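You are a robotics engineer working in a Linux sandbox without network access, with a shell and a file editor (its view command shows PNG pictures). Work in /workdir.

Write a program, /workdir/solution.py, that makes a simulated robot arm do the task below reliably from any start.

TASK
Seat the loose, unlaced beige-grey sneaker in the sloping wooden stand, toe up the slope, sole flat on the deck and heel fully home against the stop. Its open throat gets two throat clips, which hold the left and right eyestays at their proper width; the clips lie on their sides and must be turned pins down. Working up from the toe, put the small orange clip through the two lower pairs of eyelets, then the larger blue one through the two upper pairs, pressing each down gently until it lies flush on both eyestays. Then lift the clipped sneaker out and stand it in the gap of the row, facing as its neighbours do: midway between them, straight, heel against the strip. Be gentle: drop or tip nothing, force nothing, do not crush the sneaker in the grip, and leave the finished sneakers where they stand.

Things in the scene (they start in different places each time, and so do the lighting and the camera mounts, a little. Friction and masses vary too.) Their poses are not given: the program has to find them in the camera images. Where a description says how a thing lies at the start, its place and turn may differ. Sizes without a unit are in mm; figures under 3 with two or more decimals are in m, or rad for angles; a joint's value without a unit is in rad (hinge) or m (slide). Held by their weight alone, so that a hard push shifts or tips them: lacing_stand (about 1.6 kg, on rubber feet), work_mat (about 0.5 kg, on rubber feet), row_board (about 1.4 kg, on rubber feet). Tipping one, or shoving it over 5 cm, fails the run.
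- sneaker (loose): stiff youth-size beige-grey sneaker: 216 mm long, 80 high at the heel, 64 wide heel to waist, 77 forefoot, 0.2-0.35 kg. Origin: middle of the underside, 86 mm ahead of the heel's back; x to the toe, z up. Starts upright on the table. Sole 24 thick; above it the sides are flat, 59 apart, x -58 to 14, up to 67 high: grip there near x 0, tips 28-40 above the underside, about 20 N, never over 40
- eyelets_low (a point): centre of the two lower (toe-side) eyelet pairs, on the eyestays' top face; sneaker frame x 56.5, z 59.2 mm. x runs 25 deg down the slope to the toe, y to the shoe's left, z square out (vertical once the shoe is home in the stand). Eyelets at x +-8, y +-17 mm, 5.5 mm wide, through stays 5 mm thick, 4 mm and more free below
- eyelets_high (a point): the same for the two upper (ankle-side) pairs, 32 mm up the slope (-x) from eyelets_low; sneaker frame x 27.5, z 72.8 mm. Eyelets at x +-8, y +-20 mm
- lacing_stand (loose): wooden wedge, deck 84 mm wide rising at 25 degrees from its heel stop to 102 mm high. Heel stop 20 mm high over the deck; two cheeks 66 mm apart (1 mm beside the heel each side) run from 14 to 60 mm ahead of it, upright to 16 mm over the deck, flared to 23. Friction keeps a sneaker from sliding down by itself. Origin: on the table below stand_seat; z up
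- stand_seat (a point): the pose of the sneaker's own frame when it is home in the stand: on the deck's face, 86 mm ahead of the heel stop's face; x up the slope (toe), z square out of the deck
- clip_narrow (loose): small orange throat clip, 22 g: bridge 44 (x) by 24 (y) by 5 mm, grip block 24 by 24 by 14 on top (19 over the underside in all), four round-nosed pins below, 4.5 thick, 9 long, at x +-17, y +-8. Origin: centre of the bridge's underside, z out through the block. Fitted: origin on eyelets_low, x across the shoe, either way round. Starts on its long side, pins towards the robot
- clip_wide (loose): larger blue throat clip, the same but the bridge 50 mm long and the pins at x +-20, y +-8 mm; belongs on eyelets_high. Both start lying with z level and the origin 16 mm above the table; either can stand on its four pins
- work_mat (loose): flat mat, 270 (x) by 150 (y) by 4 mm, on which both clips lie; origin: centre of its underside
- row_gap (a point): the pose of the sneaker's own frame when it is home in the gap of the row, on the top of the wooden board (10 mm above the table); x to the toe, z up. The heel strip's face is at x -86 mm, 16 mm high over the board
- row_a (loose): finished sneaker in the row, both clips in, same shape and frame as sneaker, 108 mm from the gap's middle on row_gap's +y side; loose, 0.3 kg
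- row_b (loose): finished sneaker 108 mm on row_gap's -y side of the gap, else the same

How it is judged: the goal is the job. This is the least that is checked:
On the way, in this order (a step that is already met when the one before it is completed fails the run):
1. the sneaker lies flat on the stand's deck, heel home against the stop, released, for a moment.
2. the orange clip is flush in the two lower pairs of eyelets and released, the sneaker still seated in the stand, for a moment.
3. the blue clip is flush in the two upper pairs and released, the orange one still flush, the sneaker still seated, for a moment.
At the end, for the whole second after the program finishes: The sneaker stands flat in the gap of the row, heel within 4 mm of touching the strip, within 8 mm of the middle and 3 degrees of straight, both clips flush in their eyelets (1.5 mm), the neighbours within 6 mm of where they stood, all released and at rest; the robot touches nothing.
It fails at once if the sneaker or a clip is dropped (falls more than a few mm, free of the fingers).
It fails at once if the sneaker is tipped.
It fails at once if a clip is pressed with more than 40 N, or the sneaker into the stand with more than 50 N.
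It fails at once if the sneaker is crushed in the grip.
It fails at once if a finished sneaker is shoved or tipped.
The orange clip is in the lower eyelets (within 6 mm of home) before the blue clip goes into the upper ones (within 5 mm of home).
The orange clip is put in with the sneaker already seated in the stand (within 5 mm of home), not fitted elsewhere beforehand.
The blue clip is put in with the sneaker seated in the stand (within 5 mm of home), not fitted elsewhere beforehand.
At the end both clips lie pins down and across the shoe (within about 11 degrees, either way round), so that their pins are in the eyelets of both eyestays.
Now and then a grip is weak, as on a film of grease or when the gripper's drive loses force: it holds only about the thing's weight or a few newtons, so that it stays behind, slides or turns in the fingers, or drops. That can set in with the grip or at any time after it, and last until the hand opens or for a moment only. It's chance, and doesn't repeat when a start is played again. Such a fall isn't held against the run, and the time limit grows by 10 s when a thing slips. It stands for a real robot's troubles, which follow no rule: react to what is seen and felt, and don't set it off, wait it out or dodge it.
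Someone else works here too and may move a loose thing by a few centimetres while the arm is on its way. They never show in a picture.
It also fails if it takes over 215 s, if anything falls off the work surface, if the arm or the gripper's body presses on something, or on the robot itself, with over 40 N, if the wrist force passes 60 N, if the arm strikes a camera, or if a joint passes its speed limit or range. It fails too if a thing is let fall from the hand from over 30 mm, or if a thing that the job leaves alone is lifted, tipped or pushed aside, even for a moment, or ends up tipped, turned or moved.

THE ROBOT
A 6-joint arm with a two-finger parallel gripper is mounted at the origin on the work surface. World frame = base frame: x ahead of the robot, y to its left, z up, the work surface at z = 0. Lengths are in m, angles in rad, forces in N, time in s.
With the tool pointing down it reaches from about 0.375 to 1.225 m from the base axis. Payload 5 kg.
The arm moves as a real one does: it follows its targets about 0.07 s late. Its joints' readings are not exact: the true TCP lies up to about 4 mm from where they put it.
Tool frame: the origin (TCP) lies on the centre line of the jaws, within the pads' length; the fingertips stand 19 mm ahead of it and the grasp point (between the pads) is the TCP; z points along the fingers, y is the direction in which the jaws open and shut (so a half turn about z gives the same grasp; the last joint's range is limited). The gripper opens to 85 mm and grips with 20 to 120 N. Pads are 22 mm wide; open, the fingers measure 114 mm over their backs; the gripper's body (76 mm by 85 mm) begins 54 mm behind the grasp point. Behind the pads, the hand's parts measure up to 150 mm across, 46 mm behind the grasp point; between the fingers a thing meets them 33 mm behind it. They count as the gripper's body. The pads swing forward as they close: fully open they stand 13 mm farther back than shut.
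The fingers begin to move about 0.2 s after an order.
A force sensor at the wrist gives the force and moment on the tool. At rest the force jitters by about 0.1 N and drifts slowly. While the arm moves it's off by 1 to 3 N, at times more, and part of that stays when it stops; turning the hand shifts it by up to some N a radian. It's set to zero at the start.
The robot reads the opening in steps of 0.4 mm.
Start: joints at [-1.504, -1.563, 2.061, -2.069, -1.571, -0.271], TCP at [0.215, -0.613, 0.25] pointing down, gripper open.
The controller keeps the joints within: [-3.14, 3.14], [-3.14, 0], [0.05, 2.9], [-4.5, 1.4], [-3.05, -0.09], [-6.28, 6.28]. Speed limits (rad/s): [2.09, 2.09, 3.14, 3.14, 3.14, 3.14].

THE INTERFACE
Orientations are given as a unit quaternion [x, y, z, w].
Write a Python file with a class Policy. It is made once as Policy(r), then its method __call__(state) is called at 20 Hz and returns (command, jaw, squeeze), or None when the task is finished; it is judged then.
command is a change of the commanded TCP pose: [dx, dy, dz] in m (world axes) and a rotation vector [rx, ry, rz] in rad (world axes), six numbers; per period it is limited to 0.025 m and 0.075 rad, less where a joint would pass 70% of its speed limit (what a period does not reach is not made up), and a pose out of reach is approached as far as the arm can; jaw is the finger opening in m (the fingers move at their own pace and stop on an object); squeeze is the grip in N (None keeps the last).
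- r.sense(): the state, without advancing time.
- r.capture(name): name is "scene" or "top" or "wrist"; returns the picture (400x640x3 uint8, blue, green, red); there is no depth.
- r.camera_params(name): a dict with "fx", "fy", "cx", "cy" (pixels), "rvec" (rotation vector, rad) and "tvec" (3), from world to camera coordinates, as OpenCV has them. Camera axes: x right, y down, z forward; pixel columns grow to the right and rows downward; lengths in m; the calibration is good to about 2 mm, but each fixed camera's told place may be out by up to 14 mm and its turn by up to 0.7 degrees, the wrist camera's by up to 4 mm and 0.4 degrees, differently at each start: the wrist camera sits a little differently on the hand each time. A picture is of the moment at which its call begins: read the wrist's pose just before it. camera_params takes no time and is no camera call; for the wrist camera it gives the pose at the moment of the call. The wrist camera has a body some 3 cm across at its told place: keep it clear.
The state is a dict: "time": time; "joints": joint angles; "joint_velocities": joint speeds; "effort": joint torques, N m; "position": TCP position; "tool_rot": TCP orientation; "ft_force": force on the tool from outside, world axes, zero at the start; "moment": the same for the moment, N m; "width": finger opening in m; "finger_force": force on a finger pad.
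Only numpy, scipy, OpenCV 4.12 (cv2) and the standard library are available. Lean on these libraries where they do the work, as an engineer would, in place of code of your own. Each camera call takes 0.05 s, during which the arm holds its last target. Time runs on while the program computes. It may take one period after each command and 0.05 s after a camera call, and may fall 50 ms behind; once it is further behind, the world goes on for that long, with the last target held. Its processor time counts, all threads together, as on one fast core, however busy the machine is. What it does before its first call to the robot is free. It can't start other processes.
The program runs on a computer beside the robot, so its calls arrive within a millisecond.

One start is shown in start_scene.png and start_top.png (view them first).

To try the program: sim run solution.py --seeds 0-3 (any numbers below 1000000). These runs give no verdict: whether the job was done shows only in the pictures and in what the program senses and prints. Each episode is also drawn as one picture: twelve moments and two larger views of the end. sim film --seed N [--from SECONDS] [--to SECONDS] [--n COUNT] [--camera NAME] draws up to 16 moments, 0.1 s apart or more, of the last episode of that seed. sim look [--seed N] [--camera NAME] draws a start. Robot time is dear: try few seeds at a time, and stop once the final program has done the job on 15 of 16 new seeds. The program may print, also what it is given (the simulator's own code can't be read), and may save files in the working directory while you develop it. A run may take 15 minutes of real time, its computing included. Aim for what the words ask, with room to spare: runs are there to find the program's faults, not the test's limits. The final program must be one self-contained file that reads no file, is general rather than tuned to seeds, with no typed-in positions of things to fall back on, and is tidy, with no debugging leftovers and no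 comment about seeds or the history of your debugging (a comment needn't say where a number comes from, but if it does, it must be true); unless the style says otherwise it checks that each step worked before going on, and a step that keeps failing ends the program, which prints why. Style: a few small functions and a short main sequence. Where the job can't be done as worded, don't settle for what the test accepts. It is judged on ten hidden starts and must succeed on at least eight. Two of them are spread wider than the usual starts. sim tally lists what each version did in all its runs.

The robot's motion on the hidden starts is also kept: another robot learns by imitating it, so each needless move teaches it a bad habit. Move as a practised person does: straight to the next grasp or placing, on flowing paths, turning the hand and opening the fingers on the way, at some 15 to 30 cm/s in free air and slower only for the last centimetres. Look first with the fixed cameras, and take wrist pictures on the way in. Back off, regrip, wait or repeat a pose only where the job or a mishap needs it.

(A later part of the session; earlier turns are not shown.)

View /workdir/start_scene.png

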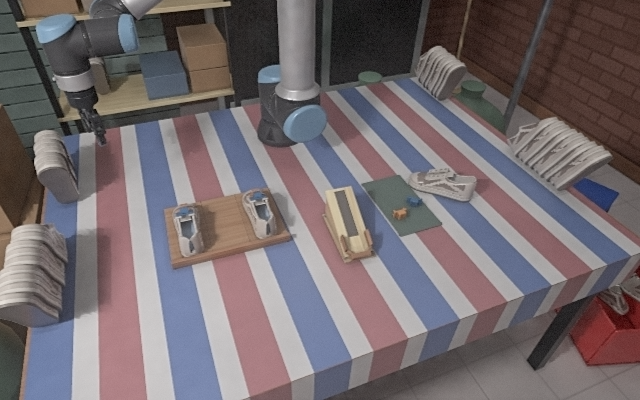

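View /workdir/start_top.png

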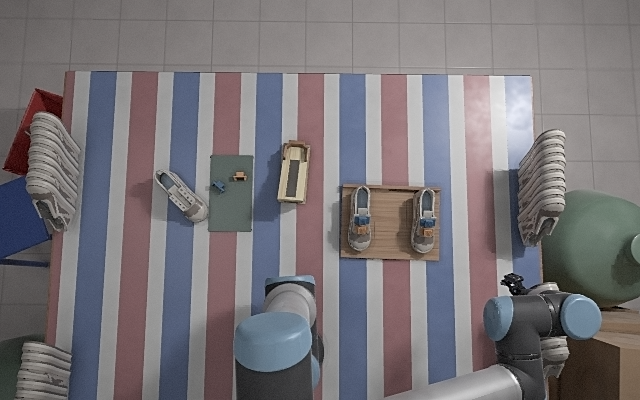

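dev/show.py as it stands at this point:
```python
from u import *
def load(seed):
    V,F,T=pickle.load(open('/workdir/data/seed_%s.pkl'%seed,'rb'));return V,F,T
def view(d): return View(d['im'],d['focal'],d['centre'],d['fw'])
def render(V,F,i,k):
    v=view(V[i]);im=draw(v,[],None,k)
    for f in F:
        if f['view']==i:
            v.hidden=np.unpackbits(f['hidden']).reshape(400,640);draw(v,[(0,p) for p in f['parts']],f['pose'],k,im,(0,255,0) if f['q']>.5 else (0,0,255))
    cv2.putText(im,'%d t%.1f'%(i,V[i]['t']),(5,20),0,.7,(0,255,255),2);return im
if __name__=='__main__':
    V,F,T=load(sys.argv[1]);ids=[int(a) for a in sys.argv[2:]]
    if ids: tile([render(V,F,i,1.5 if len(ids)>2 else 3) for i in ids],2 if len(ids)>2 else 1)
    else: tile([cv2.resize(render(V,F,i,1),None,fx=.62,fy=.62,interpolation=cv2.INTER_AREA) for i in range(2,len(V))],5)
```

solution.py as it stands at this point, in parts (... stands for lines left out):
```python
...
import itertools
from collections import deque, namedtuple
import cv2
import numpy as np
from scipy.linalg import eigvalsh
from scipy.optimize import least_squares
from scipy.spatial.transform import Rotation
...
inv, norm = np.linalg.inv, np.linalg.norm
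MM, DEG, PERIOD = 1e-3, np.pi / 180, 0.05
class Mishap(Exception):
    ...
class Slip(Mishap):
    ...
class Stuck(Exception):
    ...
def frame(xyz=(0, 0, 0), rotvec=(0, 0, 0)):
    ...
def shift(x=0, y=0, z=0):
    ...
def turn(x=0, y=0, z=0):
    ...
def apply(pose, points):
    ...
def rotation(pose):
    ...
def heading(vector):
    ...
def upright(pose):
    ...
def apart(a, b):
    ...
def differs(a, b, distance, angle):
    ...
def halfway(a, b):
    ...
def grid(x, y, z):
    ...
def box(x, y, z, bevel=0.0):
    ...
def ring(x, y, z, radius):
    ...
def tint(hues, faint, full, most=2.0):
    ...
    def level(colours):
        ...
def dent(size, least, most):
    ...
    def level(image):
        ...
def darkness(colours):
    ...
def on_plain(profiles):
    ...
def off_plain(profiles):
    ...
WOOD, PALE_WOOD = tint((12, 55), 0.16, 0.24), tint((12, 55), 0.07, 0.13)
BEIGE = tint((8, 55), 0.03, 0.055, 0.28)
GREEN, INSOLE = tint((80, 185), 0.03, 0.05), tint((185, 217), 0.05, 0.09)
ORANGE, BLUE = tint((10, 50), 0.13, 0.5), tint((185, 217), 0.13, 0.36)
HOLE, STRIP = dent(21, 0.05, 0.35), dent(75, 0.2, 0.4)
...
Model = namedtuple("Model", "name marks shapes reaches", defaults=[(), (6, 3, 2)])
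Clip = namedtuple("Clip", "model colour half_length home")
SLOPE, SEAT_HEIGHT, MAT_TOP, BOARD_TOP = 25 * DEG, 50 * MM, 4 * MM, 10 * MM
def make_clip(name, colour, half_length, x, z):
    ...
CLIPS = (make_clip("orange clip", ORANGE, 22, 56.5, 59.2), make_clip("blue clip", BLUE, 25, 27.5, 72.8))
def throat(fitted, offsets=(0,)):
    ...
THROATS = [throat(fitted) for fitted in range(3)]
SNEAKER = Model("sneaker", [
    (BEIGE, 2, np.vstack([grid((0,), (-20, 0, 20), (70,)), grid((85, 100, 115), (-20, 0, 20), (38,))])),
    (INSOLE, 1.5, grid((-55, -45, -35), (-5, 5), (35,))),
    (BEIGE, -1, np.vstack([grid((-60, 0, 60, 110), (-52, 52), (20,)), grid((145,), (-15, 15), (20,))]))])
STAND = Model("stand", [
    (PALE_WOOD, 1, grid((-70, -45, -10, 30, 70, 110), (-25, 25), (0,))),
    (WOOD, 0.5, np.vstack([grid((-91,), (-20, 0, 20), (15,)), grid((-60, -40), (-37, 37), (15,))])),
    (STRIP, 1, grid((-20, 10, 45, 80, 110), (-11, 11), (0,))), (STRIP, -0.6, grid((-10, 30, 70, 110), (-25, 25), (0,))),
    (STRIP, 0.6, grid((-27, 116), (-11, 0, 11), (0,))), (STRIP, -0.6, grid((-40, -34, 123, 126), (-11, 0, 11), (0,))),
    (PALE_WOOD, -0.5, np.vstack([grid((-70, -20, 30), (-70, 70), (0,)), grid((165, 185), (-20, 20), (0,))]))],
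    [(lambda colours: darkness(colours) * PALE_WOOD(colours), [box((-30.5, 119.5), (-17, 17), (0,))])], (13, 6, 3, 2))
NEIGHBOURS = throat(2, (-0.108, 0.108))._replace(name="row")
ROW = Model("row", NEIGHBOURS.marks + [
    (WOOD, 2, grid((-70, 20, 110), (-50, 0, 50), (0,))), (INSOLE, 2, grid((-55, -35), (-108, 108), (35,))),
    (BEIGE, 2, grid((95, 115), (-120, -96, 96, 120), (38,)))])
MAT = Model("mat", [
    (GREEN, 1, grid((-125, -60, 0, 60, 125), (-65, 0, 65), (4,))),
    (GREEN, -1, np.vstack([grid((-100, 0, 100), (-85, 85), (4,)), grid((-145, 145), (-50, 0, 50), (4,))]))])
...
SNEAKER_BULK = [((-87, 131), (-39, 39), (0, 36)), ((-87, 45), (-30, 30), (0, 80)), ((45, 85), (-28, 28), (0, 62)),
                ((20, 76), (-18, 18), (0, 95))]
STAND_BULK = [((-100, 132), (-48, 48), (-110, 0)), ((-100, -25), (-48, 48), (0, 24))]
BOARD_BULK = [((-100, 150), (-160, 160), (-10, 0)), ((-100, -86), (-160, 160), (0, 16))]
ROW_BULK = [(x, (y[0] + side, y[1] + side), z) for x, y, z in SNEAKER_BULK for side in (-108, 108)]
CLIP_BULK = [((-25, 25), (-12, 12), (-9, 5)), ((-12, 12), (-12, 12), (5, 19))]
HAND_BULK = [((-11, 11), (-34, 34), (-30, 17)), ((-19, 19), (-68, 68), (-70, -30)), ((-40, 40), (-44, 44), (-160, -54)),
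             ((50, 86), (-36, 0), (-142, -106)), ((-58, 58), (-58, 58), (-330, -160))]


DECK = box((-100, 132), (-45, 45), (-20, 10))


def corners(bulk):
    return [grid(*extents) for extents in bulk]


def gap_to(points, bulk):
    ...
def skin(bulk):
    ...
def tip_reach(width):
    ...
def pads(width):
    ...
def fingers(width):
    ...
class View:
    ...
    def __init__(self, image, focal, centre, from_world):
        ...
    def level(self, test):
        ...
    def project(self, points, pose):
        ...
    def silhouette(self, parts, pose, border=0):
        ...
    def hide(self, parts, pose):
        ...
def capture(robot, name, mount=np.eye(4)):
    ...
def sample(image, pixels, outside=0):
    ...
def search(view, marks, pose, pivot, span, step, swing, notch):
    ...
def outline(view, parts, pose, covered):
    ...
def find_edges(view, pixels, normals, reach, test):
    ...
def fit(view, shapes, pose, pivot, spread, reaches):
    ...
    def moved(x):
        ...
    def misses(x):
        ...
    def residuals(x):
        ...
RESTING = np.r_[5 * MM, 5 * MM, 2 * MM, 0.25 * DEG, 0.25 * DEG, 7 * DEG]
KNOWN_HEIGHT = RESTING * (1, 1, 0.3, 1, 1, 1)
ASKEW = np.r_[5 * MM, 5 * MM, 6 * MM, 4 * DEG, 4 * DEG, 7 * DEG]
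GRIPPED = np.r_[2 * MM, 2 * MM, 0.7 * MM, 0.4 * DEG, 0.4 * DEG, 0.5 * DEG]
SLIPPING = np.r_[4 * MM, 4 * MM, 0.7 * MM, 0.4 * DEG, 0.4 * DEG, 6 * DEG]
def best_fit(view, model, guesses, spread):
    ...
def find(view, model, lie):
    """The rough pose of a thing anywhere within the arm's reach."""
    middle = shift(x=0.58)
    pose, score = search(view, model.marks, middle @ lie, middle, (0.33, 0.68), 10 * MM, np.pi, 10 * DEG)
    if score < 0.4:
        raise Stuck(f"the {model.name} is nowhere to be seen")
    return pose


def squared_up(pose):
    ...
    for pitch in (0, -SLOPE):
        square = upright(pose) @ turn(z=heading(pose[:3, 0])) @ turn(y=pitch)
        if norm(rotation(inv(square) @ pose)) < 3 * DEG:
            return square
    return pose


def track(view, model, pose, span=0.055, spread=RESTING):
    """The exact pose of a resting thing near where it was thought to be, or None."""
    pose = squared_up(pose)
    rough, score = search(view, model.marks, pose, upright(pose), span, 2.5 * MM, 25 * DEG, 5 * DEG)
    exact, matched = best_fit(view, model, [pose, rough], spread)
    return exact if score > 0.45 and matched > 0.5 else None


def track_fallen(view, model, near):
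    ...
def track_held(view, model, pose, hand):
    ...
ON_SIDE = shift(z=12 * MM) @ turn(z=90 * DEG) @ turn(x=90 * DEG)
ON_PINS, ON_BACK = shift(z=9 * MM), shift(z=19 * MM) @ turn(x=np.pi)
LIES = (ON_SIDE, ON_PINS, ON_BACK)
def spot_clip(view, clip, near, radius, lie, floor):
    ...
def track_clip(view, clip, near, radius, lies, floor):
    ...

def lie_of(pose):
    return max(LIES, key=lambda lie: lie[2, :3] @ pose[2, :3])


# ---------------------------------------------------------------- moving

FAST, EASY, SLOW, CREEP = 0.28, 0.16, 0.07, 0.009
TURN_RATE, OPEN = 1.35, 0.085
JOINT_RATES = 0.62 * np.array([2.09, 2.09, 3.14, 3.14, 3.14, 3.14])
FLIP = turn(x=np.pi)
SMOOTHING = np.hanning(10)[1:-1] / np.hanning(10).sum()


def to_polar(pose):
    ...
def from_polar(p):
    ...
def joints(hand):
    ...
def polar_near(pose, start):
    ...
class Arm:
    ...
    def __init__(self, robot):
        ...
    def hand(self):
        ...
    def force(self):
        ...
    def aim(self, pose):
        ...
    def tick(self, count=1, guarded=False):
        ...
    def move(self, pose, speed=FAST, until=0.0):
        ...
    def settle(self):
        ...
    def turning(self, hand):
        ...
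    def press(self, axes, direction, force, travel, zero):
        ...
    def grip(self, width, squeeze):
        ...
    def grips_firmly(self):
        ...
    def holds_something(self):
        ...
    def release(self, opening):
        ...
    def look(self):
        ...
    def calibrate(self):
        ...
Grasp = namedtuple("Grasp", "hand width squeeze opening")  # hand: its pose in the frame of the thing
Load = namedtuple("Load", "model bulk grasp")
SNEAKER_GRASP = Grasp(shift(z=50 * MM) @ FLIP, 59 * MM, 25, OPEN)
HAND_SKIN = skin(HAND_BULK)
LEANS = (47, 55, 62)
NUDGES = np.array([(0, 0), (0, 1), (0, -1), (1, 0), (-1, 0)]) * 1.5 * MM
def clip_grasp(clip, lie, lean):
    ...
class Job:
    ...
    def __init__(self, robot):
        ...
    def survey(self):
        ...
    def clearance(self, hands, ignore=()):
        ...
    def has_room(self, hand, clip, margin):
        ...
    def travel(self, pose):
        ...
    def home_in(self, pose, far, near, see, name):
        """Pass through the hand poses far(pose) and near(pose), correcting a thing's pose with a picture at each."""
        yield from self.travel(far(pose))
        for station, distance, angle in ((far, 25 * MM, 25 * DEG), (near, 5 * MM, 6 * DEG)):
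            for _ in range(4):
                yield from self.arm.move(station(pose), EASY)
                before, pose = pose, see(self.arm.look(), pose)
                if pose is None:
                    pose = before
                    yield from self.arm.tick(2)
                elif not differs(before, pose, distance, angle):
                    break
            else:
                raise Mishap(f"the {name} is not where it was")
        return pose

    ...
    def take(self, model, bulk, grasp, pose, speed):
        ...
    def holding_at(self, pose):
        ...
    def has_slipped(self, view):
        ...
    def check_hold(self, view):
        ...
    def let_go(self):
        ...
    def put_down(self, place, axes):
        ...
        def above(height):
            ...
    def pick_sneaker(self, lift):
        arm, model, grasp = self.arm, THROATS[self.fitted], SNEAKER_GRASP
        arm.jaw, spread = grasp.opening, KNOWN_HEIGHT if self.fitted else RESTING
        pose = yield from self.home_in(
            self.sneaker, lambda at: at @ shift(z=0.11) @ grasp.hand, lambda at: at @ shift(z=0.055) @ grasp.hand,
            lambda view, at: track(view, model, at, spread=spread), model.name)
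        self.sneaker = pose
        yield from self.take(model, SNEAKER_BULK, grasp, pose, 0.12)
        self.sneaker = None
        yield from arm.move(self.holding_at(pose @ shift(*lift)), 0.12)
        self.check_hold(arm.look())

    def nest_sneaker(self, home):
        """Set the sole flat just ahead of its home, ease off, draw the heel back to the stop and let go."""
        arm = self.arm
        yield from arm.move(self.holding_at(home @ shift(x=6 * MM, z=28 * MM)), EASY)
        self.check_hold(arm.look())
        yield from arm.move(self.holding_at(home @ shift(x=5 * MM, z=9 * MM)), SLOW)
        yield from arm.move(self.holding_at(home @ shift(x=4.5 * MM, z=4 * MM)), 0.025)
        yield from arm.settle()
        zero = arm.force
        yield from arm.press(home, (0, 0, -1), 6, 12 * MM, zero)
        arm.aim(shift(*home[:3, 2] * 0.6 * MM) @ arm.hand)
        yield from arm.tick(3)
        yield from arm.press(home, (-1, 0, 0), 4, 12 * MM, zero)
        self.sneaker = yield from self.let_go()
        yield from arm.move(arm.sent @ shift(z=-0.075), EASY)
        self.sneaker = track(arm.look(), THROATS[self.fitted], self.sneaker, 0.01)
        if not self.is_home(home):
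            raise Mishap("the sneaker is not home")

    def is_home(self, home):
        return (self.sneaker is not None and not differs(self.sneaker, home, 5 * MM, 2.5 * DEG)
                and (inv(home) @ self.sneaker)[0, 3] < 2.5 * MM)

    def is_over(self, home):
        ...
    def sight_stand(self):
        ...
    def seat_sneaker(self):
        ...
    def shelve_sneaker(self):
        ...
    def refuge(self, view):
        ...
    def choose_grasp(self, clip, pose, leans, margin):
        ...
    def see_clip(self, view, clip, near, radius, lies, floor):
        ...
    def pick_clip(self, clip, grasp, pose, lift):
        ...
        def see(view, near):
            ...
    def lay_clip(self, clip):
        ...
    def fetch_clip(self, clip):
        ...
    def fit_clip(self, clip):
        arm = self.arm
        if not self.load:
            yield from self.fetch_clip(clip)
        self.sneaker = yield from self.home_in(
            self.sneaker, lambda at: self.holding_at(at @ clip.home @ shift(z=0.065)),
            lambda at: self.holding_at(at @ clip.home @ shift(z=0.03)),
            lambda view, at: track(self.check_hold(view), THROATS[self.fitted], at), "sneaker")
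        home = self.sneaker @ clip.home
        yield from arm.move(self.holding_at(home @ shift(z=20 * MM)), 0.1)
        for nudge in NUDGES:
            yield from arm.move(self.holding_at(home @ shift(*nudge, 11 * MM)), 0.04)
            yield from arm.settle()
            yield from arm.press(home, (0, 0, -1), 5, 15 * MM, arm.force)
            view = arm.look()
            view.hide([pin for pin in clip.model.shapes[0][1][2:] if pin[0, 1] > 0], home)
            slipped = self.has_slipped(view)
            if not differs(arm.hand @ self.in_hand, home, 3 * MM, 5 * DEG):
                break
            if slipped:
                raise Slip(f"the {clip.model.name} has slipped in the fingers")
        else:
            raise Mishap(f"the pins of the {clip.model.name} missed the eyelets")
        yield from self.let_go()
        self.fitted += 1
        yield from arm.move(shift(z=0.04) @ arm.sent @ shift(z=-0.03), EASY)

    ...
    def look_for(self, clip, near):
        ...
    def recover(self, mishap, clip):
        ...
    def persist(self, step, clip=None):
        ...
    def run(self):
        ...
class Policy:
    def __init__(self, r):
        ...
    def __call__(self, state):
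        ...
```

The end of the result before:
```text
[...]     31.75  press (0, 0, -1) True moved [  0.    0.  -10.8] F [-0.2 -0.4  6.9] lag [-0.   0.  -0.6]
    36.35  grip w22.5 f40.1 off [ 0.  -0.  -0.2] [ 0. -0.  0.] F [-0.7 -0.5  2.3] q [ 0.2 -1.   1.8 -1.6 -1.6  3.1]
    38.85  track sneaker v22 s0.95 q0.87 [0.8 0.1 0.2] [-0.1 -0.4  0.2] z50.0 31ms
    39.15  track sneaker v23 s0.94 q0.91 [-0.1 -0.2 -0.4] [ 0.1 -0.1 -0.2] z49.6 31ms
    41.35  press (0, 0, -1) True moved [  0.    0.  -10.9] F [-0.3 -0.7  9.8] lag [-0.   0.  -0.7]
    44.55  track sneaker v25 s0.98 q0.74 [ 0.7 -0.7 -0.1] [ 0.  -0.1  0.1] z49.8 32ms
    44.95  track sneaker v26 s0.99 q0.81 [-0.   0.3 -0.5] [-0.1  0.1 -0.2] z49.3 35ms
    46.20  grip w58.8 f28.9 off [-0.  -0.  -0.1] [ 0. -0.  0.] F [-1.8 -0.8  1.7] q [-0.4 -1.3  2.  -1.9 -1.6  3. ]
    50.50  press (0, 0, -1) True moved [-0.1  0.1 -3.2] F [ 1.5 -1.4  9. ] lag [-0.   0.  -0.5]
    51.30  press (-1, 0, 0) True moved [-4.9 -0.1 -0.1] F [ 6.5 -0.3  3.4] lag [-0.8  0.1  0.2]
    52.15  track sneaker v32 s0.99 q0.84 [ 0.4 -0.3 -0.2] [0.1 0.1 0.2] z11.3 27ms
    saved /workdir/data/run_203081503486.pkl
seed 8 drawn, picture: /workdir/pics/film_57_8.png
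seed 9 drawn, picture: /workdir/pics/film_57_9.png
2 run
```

```bash
cd /workdir/dev; sed -n '/12.30/,/23.70/p' ../data/log_9.txt | cut -c1-140; python3 - <<'E'
from show import *
ims=[]
for s,ids in (('8',(5,6,7)),('9',(5,7,11)),('11',(2,3,20))):
    V,F,T=load(s);ims+=[render(V,F,k,1) for k in ids]
tile(ims,3)
E
```

View /workdir/pics/z.png

```text
    12.30  grip w59.2 f28.9 off [-0.2 -0.  -0.3] [ 0. -0. -0.] F [-1.3 -1.   3.3] q [ 0.1 -1.2  2.  -2.2 -1.5  3. ]
    12.80  held sneaker v8 s1.00 q0.85 [-0.8 -0.6  0.2] [-1.1  0.3  0.5] 14ms
    13.80  held sneaker v9 s1.00 q0.77 [-0.8 -0.6  0.3] [-0.8  0.5  0.4] 16ms
    13.80  track stand v9 s0.85 q0.95 [12.2  9.3 -5.8] [-0.4  0.1 -0.8] z49.9 51ms
    14.10  held sneaker v10 s0.85 q0.80 [-0.4 -0.5  0.1] [-0.5  0.2  0.2] 11ms
    14.10  track stand v10 s0.85 q0.95 [-0.1 -0.3 -0. ] [0.1 0.  0.2] z49.8 51ms
    14.65  held sneaker v11 s0.85 q0.77 [-0.1 -0.3 -0. ] [-0.3  0.1  0.1] 11ms
    19.75  press (0, 0, -1) False moved [  0.1   0.2 -11.5] F [1.  0.4 4.5] lag [ 0.2 -0.1 -0.5]
    22.85  press (-1, 0, 0) True moved [-9.8 -0.   0. ] F [4.  0.1 1. ] lag [-0.3 -0.   0.1]
    23.70  track sneaker v12 s0.94 q0.95 [5.7 0.2 7.4] [-0.4  0.1 -0.5] z50.3 47ms
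```

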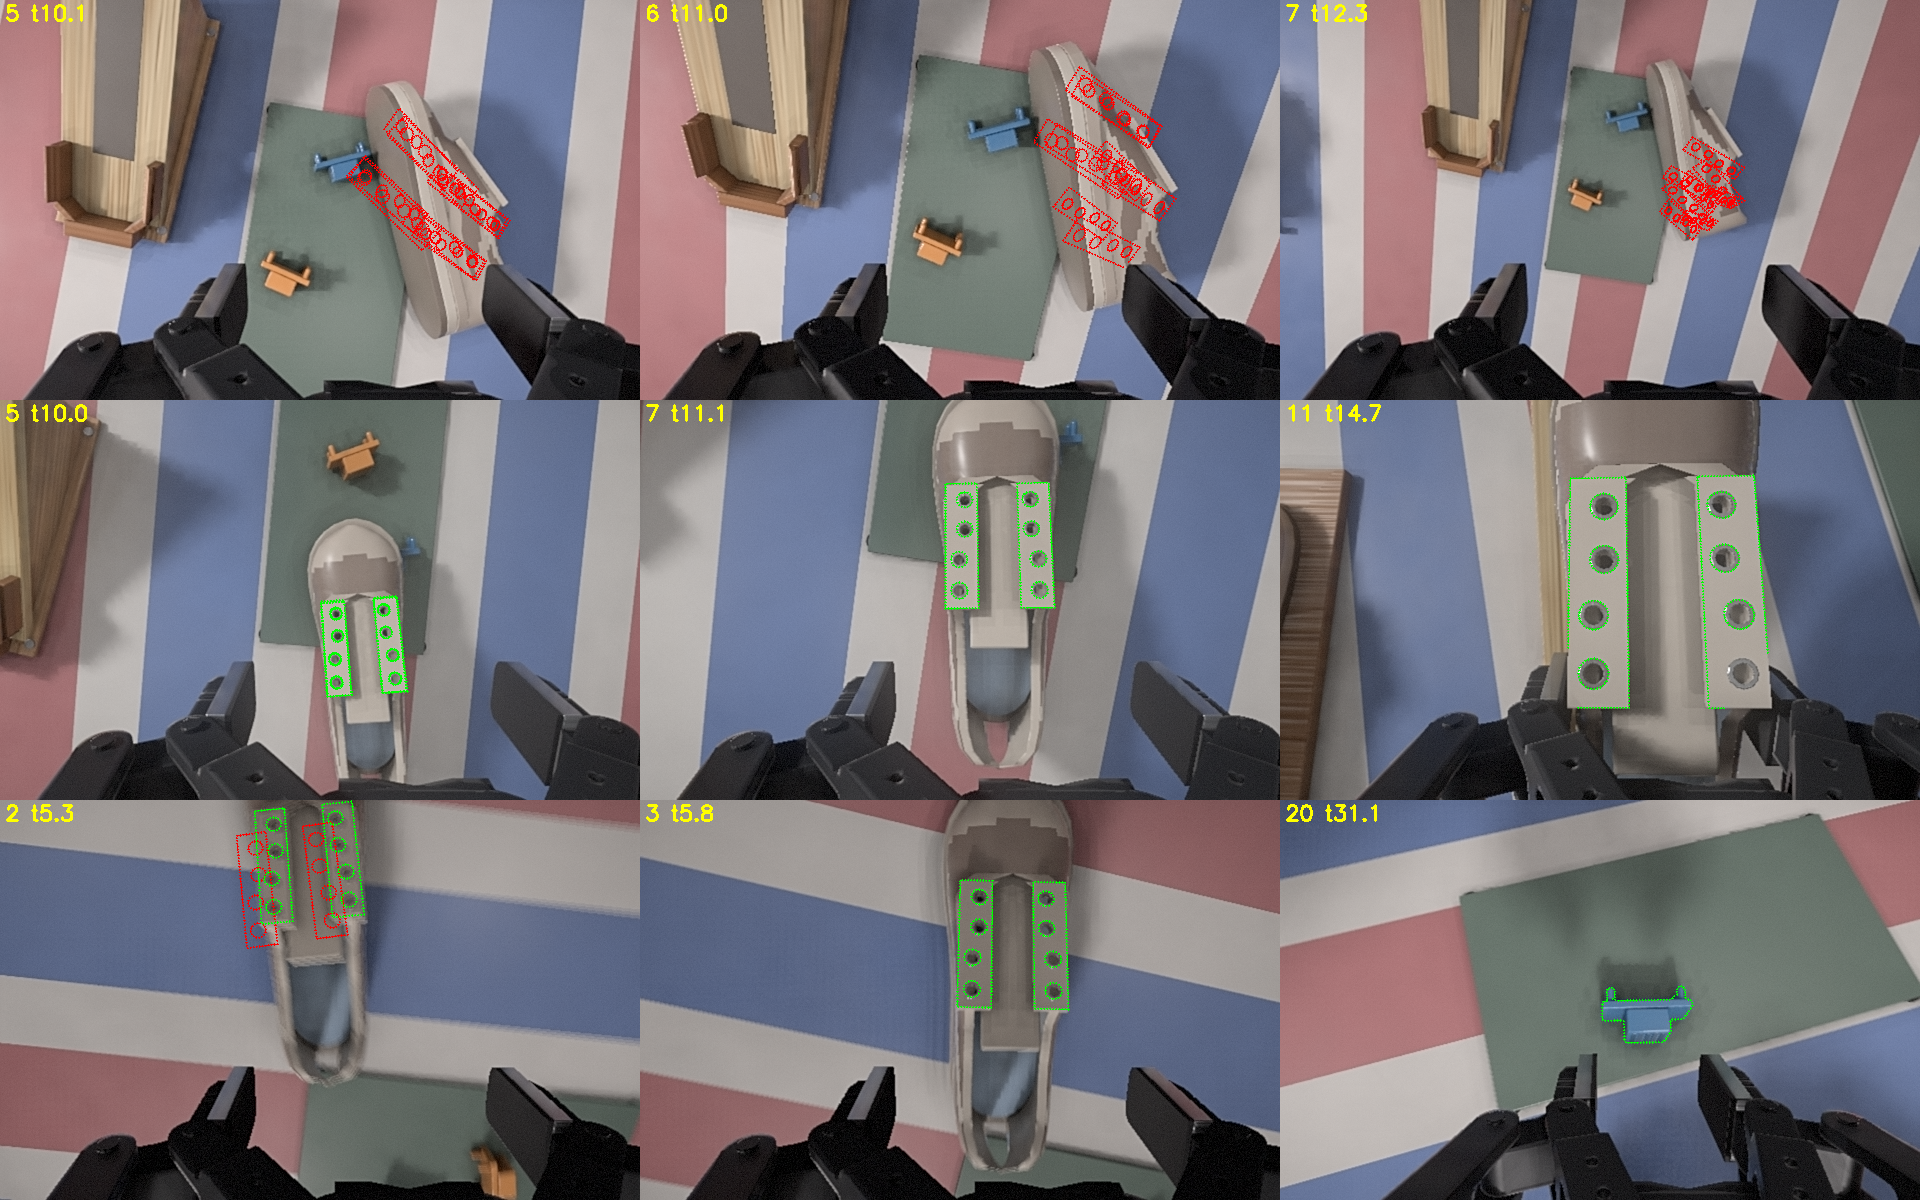

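```bash
cd /workdir && python3 - <<'E'
s=open('solution.py').read()
def rep(a,b,n=1):
    global s
    assert s.count(a)==1,a
    s=s.replace(a,b)
rep("def track(view, model, pose, span=0.055, spread=RESTING):","def track(view, model, pose, spread=RESTING):")
rep('''    rough, score = search(view, model.marks, pose, upright(pose), span, 2.5 * MM, 25 * DEG, 5 * DEG)
    exact, matched = best_fit(view, model, [pose, rough], spread)
''','''    exact, matched = best_fit(view, model, [pose], spread)
    if matched > 0.8:
        return exact
    rough, score = search(view, model.marks, pose, upright(pose), 0.07, 2.5 * MM, 25 * DEG, 5 * DEG)
    exact, matched = max((exact, matched), best_fit(view, model, [rough], spread), key=lambda result: result[1])
''')
rep("self.sneaker, 0.01)","self.sneaker)")
rep("(0.33, 0.68)","(0.33, 0.73)")
rep("[0, 3] < 2.5 * MM","[0, 3] < 3 * MM")
rep("FAST, EASY, SLOW, CREEP = 0.28, 0.16, 0.07, 0.009","FAST, EASY, GENTLE, SLOW, CREEP = 0.28, 0.16, 0.12, 0.07, 0.009")
rep("for station, distance, angle in ((far, 25 * MM, 25 * DEG), (near, 5 * MM, 6 * DEG)):","for station, speed, distance, angle in ((far, EASY, 25 * MM, 25 * DEG), (near, GENTLE, 5 * MM, 6 * DEG)):")
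rep("self.arm.move(station(pose), EASY)","self.arm.move(station(pose), speed)")
rep("grasp, pose, 0.12)","grasp, pose, GENTLE)")
rep("shift(*lift)), 0.12)","shift(*lift)), GENTLE)")
rep("shift(z=20 * MM)), 0.1)","shift(z=20 * MM)), GENTLE)")
rep('''

DECK = box''','''
DECK = box''')
open('solution.py','w').write(s)
E
awk 'length>120{print FILENAME":"NR": "length}' solution.py; python3 -m pyflakes solution.py; sed -n '/^# -* the job/,$p' solution.py
```

```text
solution.py:234: 122
solution.py:283: 122
solution.py:293: 124
solution.py:419: 125
solution.py:448: 122
solution.py:694: 121
solution.py:701: 123
solution.py:849: 134
solution.py:865: 131
# ---------------------------------------------------------------- the job

Grasp = namedtuple("Grasp", "hand width squeeze opening")  # hand: its pose in the frame of the thing
Load = namedtuple("Load", "model bulk grasp")
SNEAKER_GRASP = Grasp(shift(z=50 * MM) @ FLIP, 59 * MM, 25, OPEN)
HAND_SKIN = skin(HAND_BULK)
LEANS = (47, 55, 62)
NUDGES = np.array([(0, 0), (0, 1), (0, -1), (1, 0), (-1, 0)]) * 1.5 * MM


def clip_grasp(clip, lie, lean):
    """A grasp that leans from the clip's z towards its y, with the pads just clear of its bridge and its far side."""
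    y = -9.5 + 18.5 * np.sin(lean) + 11 * abs(np.cos(lean))
    z, width = (-8, 2 * clip.half_length) if lie is ON_BACK else (7.5 + 18.5 * np.cos(lean) + 11 * np.sin(lean), 24)
    hand = shift(0, y * MM, z * MM) @ turn(x=-lean) @ turn(z=90 * DEG) @ FLIP
    return Grasp(hand, width * MM, 40, (width + 16) * MM)


class Job:
    """What is known of the scene, and the steps of the work."""

    def __init__(self, robot):
        self.robot, self.arm = robot, Arm(robot)
        self.sneaker = self.seat = self.gap = self.mat = None
        self.clips, self.fitted = {}, 0  # poses of the clips that lie loose, by name; number of clips in the sneaker
        self.load = self.in_hand = None  # what the hand holds, and its pose in the hand

    def survey(self):
        view = capture(self.robot, "top")
        self.gap = find(view, ROW, shift(z=BOARD_TOP))
        view.hide(corners(BOARD_BULK + ROW_BULK), self.gap)
        self.seat = find(view, STAND, shift(z=SEAT_HEIGHT) @ turn(y=-SLOPE))
        view.hide([DECK], self.seat)
        self.sneaker, self.mat = find(view, SNEAKER, np.eye(4)), find(view, MAT, np.eye(4))
        view.hidden |= 1 - view.silhouette([box((-150, 150), (-85, 85), (0, 25))], self.mat)
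        for clip in CLIPS:
            self.clips[clip.model.name] = spot_clip(view, clip, self.mat, 0.2, ON_SIDE, MAT_TOP)
            if self.clips[clip.model.name] is None:
                raise Stuck(f"the {clip.model.name} is not on the mat")

    # ---- getting about

    def clearance(self, hands, ignore=()):
        """The least gap between the hand, with its load, and the things around it."""
        things = [(self.seat, STAND_BULK), (self.gap, BOARD_BULK + ROW_BULK)]
        things += [(pose, CLIP_BULK) for name, pose in self.clips.items() if name not in ignore]
        things += [] if self.sneaker is None or "sneaker" in ignore else [(self.sneaker, SNEAKER_BULK)]
        body = np.vstack([HAND_SKIN, apply(self.in_hand, skin(self.load.bulk))]) if self.load else HAND_SKIN
        points = np.vstack([apply(hand, body) for hand in hands])
        return min(gap_to(apply(inv(pose), points), bulk) for pose, bulk in things)

    def has_room(self, hand, clip, margin):
        """Whether the hand can come down to a clip at this pose without striking anything or folding the arm too far."""
        way_in = [hand, hand @ shift(z=-0.04), shift(z=0.04) @ hand @ shift(z=-0.07)]
        ignore = [clip.model.name] + ["sneaker"] * bool(hand[2, 3] > 2 * SEAT_HEIGHT)
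        return (hand[2, 2] < -0.42 and max(joints(pose)[2] for pose in way_in) < 2.8 - 4 * margin
                and self.clearance(way_in, ignore) > margin)

    def travel(self, pose):
        """Go to a pose, arching over whatever is in the way; out of and into tight places it goes straight up and down."""
        start = self.arm.lead
        goal = polar_near(pose, start)
        gaps = [self.clearance([end]) for end in (from_polar(start), pose)]
        margin = np.clip(0.8 * min(gaps), 0.008, 0.02)
        first, last = (0.2 if gap > margin else 0 for gap in gaps)
        for rise in np.arange(0, 0.2, 0.02):
            vias = start + np.outer((first, 1 - last), goal - start) + (0, 0, rise, 0, 0, 0)
            ramps = [np.linspace(via, end, 3) for via, end, share in zip(vias, (start, goal), (first, last)) if share]
            if self.clearance(map(from_polar, np.vstack([np.linspace(*vias, 10)] + ramps))) >= margin:
                break
        for via in vias if rise else ():
            yield from self.arm.move(from_polar(via))
        yield from self.arm.move(pose)

    def home_in(self, pose, far, near, see, name):
        """Pass through the hand poses far(pose) and near(pose), correcting a thing's pose with a picture at each."""
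        yield from self.travel(far(pose))
        for station, speed, distance, angle in ((far, EASY, 25 * MM, 25 * DEG), (near, GENTLE, 5 * MM, 6 * DEG)):
            for _ in range(4):
                yield from self.arm.move(station(pose), speed)
                before, pose = pose, see(self.arm.look(), pose)
                if pose is None:
                    pose = before
                    yield from self.arm.tick(2)
                elif not differs(before, pose, distance, angle):
                    break
            else:
                raise Mishap(f"the {name} is not where it was")
        return pose

    # ---- holding things

    def take(self, model, bulk, grasp, pose, speed):
        yield from self.arm.move(pose @ grasp.hand, speed)
        yield from self.arm.grip(grasp.width, grasp.squeeze)
        self.load, self.in_hand = Load(model, bulk, grasp), inv(grasp.hand)

    def holding_at(self, pose):
        return pose @ inv(self.in_hand)

    def has_slipped(self, view):
        """Update the load's pose in the hand from a wrist picture, and mask the load out of the picture."""
        hand, (model, bulk, _) = self.arm.hand, self.load
        thought, middle = hand @ self.in_hand, shift(*model.marks[0][2].mean(0))
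        seen = track_held(view, model, thought, hand)
        slipped = seen is None or differs(thought @ middle, seen @ middle, 3 * MM, 4 * DEG)
        if seen is not None:
            self.in_hand = inv(hand) @ (seen if slipped else halfway(thought, seen))
        view.hide(corners(bulk), hand @ self.in_hand)
        return slipped

    def check_hold(self, view):
        if self.has_slipped(view):
            raise Slip(f"the {self.load.model.name} has slipped in the fingers")
        return view

    def let_go(self):
        pose, load, self.load = self.arm.hand @ self.in_hand, self.load, None
        yield from self.arm.release(load.grasp.opening)
        return pose

    def put_down(self, place, axes):
        """Lower the load onto a place, along the z of the axes, and let go. Returns where it was left."""
        def above(height):
            return self.holding_at(shift(*axes[:3, 2] * height) @ place)

        arm = self.arm
        height = max(0, (inv(axes) @ arm.hand @ self.in_hand)[2, 3])
        if differs(above(height), arm.hand, 0.02, 45 * DEG):
            height = 0.025
            yield from self.travel(above(height))
        yield from arm.move(above(min(height, 0.02)), EASY)
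        yield from arm.move(above(min(height, 0.007)), 0.04)
        yield from arm.settle()
        yield from arm.press(axes, (0, 0, -1), 3.5, 0.015, arm.force)
        return (yield from self.let_go())

    # ---- the sneaker

    def pick_sneaker(self, lift):
        arm, model, grasp = self.arm, THROATS[self.fitted], SNEAKER_GRASP
        arm.jaw, spread = grasp.opening, KNOWN_HEIGHT if self.fitted else RESTING
        pose = yield from self.home_in(
            self.sneaker, lambda at: at @ shift(z=0.11) @ grasp.hand, lambda at: at @ shift(z=0.055) @ grasp.hand,
            lambda view, at: track(view, model, at, spread=spread), model.name)
        self.sneaker = pose
        yield from self.take(model, SNEAKER_BULK, grasp, pose, GENTLE)
        self.sneaker = None
        yield from arm.move(self.holding_at(pose @ shift(*lift)), GENTLE)
        self.check_hold(arm.look())

    def nest_sneaker(self, home):
        """Set the sole flat just ahead of its home, ease off, draw the heel back to the stop and let go."""
        arm = self.arm
        yield from arm.move(self.holding_at(home @ shift(x=6 * MM, z=28 * MM)), EASY)
        self.check_hold(arm.look())
        yield from arm.move(self.holding_at(home @ shift(x=5 * MM, z=9 * MM)), SLOW)
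        yield from arm.move(self.holding_at(home @ shift(x=4.5 * MM, z=4 * MM)), 0.025)
        yield from arm.settle()
        zero = arm.force
        yield from arm.press(home, (0, 0, -1), 6, 12 * MM, zero)
        arm.aim(shift(*home[:3, 2] * 0.6 * MM) @ arm.hand)
        yield from arm.tick(3)
        yield from arm.press(home, (-1, 0, 0), 4, 12 * MM, zero)
        self.sneaker = yield from self.let_go()
        yield from arm.move(arm.sent @ shift(z=-0.075), EASY)
        self.sneaker = track(arm.look(), THROATS[self.fitted], self.sneaker)
        if not self.is_home(home):
            raise Mishap("the sneaker is not home")

    def is_home(self, home):
        return (self.sneaker is not None and not differs(self.sneaker, home, 5 * MM, 2.5 * DEG)
                and (inv(home) @ self.sneaker)[0, 3] < 3 * MM)

    def is_over(self, home):
        return norm((inv(home) @ self.arm.hand @ self.in_hand)[:2, 3] * (0.5, 1)) < 0.02

    def sight_stand(self):
        """Bring the sneaker over the stand from the side, where it doesn't hide the deck from the camera."""
        arm = self.arm
        side, sightings = np.sign((inv(self.seat) @ arm.hand)[1, 3]), 0
        yield from self.travel(self.holding_at(self.seat @ shift(0.015, side * 0.13, 0.06)))
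        for distance in (0.128, 0.1):
            yield from arm.move(self.holding_at(self.seat @ shift(0.015, 0, 0.05)), EASY, distance)
            seat = track(self.check_hold(arm.look()), STAND, self.seat, spread=KNOWN_HEIGHT)
            if seat is not None:
                self.seat, sightings = seat, sightings + 1
        if not sightings:
            self.seat = find(capture(self.robot, "scene"), STAND, shift(z=SEAT_HEIGHT) @ turn(y=-SLOPE))
            raise Mishap("the stand is not where it was")

    def seat_sneaker(self):
        if self.is_home(self.seat):
            return
        if not self.load:
            yield from self.pick_sneaker((0, 0, 0.055))
        if not self.is_over(self.seat):
            yield from self.sight_stand()
        yield from self.arm.move(self.holding_at(self.seat @ shift(0.008, 0, 0.045)), EASY)
        yield from self.nest_sneaker(self.seat)

    def shelve_sneaker(self):
        if self.is_home(self.gap):
            return
        if not self.load:
            yield from self.pick_sneaker((0.012, 0, 0.045))
        self.gap = yield from self.home_in(
            self.gap, lambda at: self.holding_at(at @ shift(0.008, 0, 0.125)), lambda at: self.holding_at(at @ shift(0.008, 0, 0.09)),
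            lambda view, at: track(self.check_hold(view), NEIGHBOURS, at), NEIGHBOURS.name)
        yield from self.nest_sneaker(self.gap)

    def refuge(self, view):
        """The nearest place where the sneaker in the hand can be stood."""
        if self.is_over(self.seat):
            return self.seat @ shift(x=5 * MM)
        if self.is_over(self.gap):
            if (gap := track(view, NEIGHBOURS, self.gap)) is not None:
                self.gap = gap
            return self.gap @ shift(x=8 * MM)
        now = self.arm.hand @ self.in_hand
        below = frame((*now[:2, 3], 0), (0, 0, heading(now[:3, 1]) - 90 * DEG))
        for offset in sorted(grid(range(-300, 301, 30), range(-300, 301, 30), (0,)), key=norm):
            place = shift(*offset) @ below
            if place[0, 3] < 0.8 and joints(self.holding_at(place))[2] < 2.65 and self.clearance([self.holding_at(place)]) > 0.012:
                return place
        raise Stuck("there is no room to put the sneaker down")

    # ---- the clips

    def choose_grasp(self, clip, pose, leans, margin):
        """The first of the leans that has room, as (grasp, the clip's pose the way round that it is for), or None."""
        lie = lie_of(pose)
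        ways = [pose] if lie is ON_SIDE else [pose, pose @ turn(z=np.pi)]
        for lean in leans:
            grasp = clip_grasp(clip, lie, lean * DEG)
            for way in sorted(ways, key=lambda at: self.arm.turning(at @ grasp.hand)):
                if self.has_room(way @ grasp.hand, clip, margin):
                    return grasp, way
        return None

    def see_clip(self, view, clip, near, radius, lies, floor):
        if floor < SEAT_HEIGHT:
            view.hide([DECK] + corners(SNEAKER_BULK), self.seat)
        view.hide(corners(BOARD_BULK + ROW_BULK), self.gap)
        pose = track_clip(view, clip, near, radius, lies, floor)
        if pose is not None:
            self.clips[clip.model.name] = pose
        return pose

    def pick_clip(self, clip, grasp, pose, lift):
        arm, name = self.arm, clip.model.name

        def see(view, near):
            lie = lie_of(near)
            seen = self.see_clip(view, clip, near, 0.08, [lie], near[2, 3] - lie[2, 3])
            if seen is not None and lie is not ON_SIDE and seen[:3, 0] @ near[:3, 0] < 0:
                seen = seen @ turn(z=np.pi)
            if seen is not None and not self.has_room(seen @ grasp.hand, clip, 0.006):
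                raise Mishap(f"there is no room for the hand at the {name}")
            return seen

        arm.jaw = grasp.opening
        pose = yield from self.home_in(
            pose, lambda at: shift(z=0.04) @ at @ grasp.hand @ shift(z=-0.07),
            lambda at: shift(z=0.005) @ at @ grasp.hand @ shift(z=-0.03), see, name)
        yield from self.take(clip.model, CLIP_BULK, grasp, pose, SLOW)
        del self.clips[name]
        yield from arm.move(shift(z=lift) @ arm.sent, EASY)
        self.check_hold(arm.look())

    def lay_clip(self, clip):
        """Put the clip in the hand down on the mat, the nearest way that leaves it handy for fitting."""
        now = self.arm.hand @ self.in_hand
        spots = [(inv(self.mat) @ now)[:2, 3].clip((-0.105, -0.045), (0.105, 0.045))]
        spots += list(grid((-100, -50, 0, 50, 100), (-40, 40), (0,))[:, :2])
        yaws = heading((inv(self.mat) @ now)[:3, 0]) + np.arange(12) * 30 * DEG
        places = [self.mat @ shift(*spot, MAT_TOP) @ turn(z=yaw) @ lie
                  for spot, yaw, lie in itertools.product(spots, yaws, (ON_SIDE, ON_PINS))]
        for place in sorted(places, key=lambda at: self.arm.turning(self.holding_at(at)) + 6 * apart(at, now)):
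            if self.has_room(self.holding_at(place), clip, 0.015) and self.choose_grasp(clip, place, LEANS[:1], 0.026):
                self.clips[clip.model.name] = yield from self.put_down(place, upright(place))
                return
        raise Stuck(f"there is no room to put the {clip.model.name} down")

    def fetch_clip(self, clip):
        """Take a clip with the hand leaning as it must for fitting; first turn it on the mat if it can't be had so."""
        arm, name = self.arm, clip.model.name
        lie = lie_of(self.clips[name])
        choice = lie is not ON_BACK and self.choose_grasp(clip, self.clips[name], LEANS, 0.013)
        if not choice:
            leans = (135, 150) if lie is ON_BACK else (90,) if lie is ON_SIDE else (0,)
            if choice := self.choose_grasp(clip, self.clips[name], leans, 0.007):
                yield from self.pick_clip(clip, *choice, lift=0.025)
                yield from self.lay_clip(clip)
                yield from arm.move(shift(z=0.01) @ arm.sent @ shift(z=-0.03), EASY)
                choice = self.choose_grasp(clip, self.clips[name], LEANS, 0.01)
        if not choice:
            raise Stuck(f"the hand can't get at the {name}")
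        yield from self.pick_clip(clip, *choice, lift=0.04)

    def fit_clip(self, clip):
        arm = self.arm
        if not self.load:
            yield from self.fetch_clip(clip)
        self.sneaker = yield from self.home_in(
            self.sneaker, lambda at: self.holding_at(at @ clip.home @ shift(z=0.065)),
            lambda at: self.holding_at(at @ clip.home @ shift(z=0.03)),
            lambda view, at: track(self.check_hold(view), THROATS[self.fitted], at), "sneaker")
        home = self.sneaker @ clip.home
        yield from arm.move(self.holding_at(home @ shift(z=20 * MM)), GENTLE)
        for nudge in NUDGES:
            yield from arm.move(self.holding_at(home @ shift(*nudge, 11 * MM)), 0.04)
            yield from arm.settle()
            yield from arm.press(home, (0, 0, -1), 5, 15 * MM, arm.force)
            view = arm.look()
            view.hide([pin for pin in clip.model.shapes[0][1][2:] if pin[0, 1] > 0], home)
            slipped = self.has_slipped(view)
            if not differs(arm.hand @ self.in_hand, home, 3 * MM, 5 * DEG):
                break
            if slipped:
                raise Slip(f"the {clip.model.name} has slipped in the fingers")
        else:
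            raise Mishap(f"the pins of the {clip.model.name} missed the eyelets")
        yield from self.let_go()
        self.fitted += 1
        yield from arm.move(shift(z=0.04) @ arm.sent @ shift(z=-0.03), EASY)

    # ---- mishaps

    def look_for(self, clip, near):
        """Find a clip, or else the sneaker, that has got away: from where the hand is, then from higher up."""
        arm, name = self.arm, clip.model.name if clip else "sneaker"
        for centre, height in ((None, 0), (near, 0.22), (near, 0.38), (self.mat, 0.38)):
            if centre is not None:
                vantage = frame((*centre[:2, 3], height), (0, 0, arm.lead[5])) @ FLIP @ shift(x=0.02)
                yield from self.travel(vantage)
            yield from arm.settle()
            view = arm.look()
            if clip:
                home = self.sneaker @ clip.home
                if any(self.see_clip(view, clip, at, radius, LIES, floor) is not None
                       for at, radius, floor in ((home, 0.05, home[2, 3]), (near, 0.5, MAT_TOP))):
                    return
            elif (pose := track_fallen(view, THROATS[self.fitted], near)) is not None:
                self.sneaker = pose
                return
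        raise Stuck(f"the {name} can't be found, or lies so that it can't be taken")

    def recover(self, mishap, clip):
        """Put down what is slipping, back off, and look where the thing now is."""
        arm = self.arm
        arm.watch_grip = self.load is not None and not isinstance(mishap, Slip)
        yield from arm.settle()
        if arm.watch_grip:
            yield from arm.move(shift(z=0.03) @ arm.sent, SLOW)
            return
        near = arm.hand
        if self.load and arm.holds_something():
            if clip and apart(arm.hand, self.sneaker @ clip.home) < 0.06:
                yield from arm.move(shift(z=0.025) @ arm.sent, SLOW)
            view = arm.look()
            steady = not self.has_slipped(view) and arm.grips_firmly()
            if clip:
                yield from self.lay_clip(clip)
            elif steady and self.is_over(self.gap if self.fitted else self.seat):
                arm.watch_grip = True
                return
            else:
                place = self.refuge(view)
                yield from self.put_down(place, place)
            near = arm.hand
        self.load = None
        yield from arm.release(0.05 if clip else OPEN)
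        yield from arm.move(shift(z=0.03) @ arm.sent @ shift(z=-0.06), EASY)
        yield from self.look_for(clip, near)

    def persist(self, step, clip=None):
        """Do a step, recovering from mishaps, up to a few times."""
        mishap = None
        for _ in range(6):
            try:
                if mishap:
                    yield from self.recover(mishap, clip)
                return (yield from step(clip) if clip else step())
            except Mishap as latest:
                mishap = latest
                print(f"{self.arm.state['time']:.1f} s: {mishap}")
        raise Stuck(f"a step keeps failing: {mishap}")

    def run(self):
        try:
            self.survey()
            self.arm.calibrate()
            yield from self.persist(self.seat_sneaker)
            for clip in CLIPS:
                yield from self.persist(self.fit_clip, clip)
            yield from self.persist(self.shelve_sneaker)
        except Stuck as stuck:
            print(f"Giving up: {stuck}")
        self.arm.watch_grip = False
        yield from self.arm.tick(len(SMOOTHING))


class Policy:
    def __init__(self, r):
        self.job = Job(r)
        self.commands = self.job.run()

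    def __call__(self, state):
        self.job.arm.state = state
        return next(self.commands, None)
```

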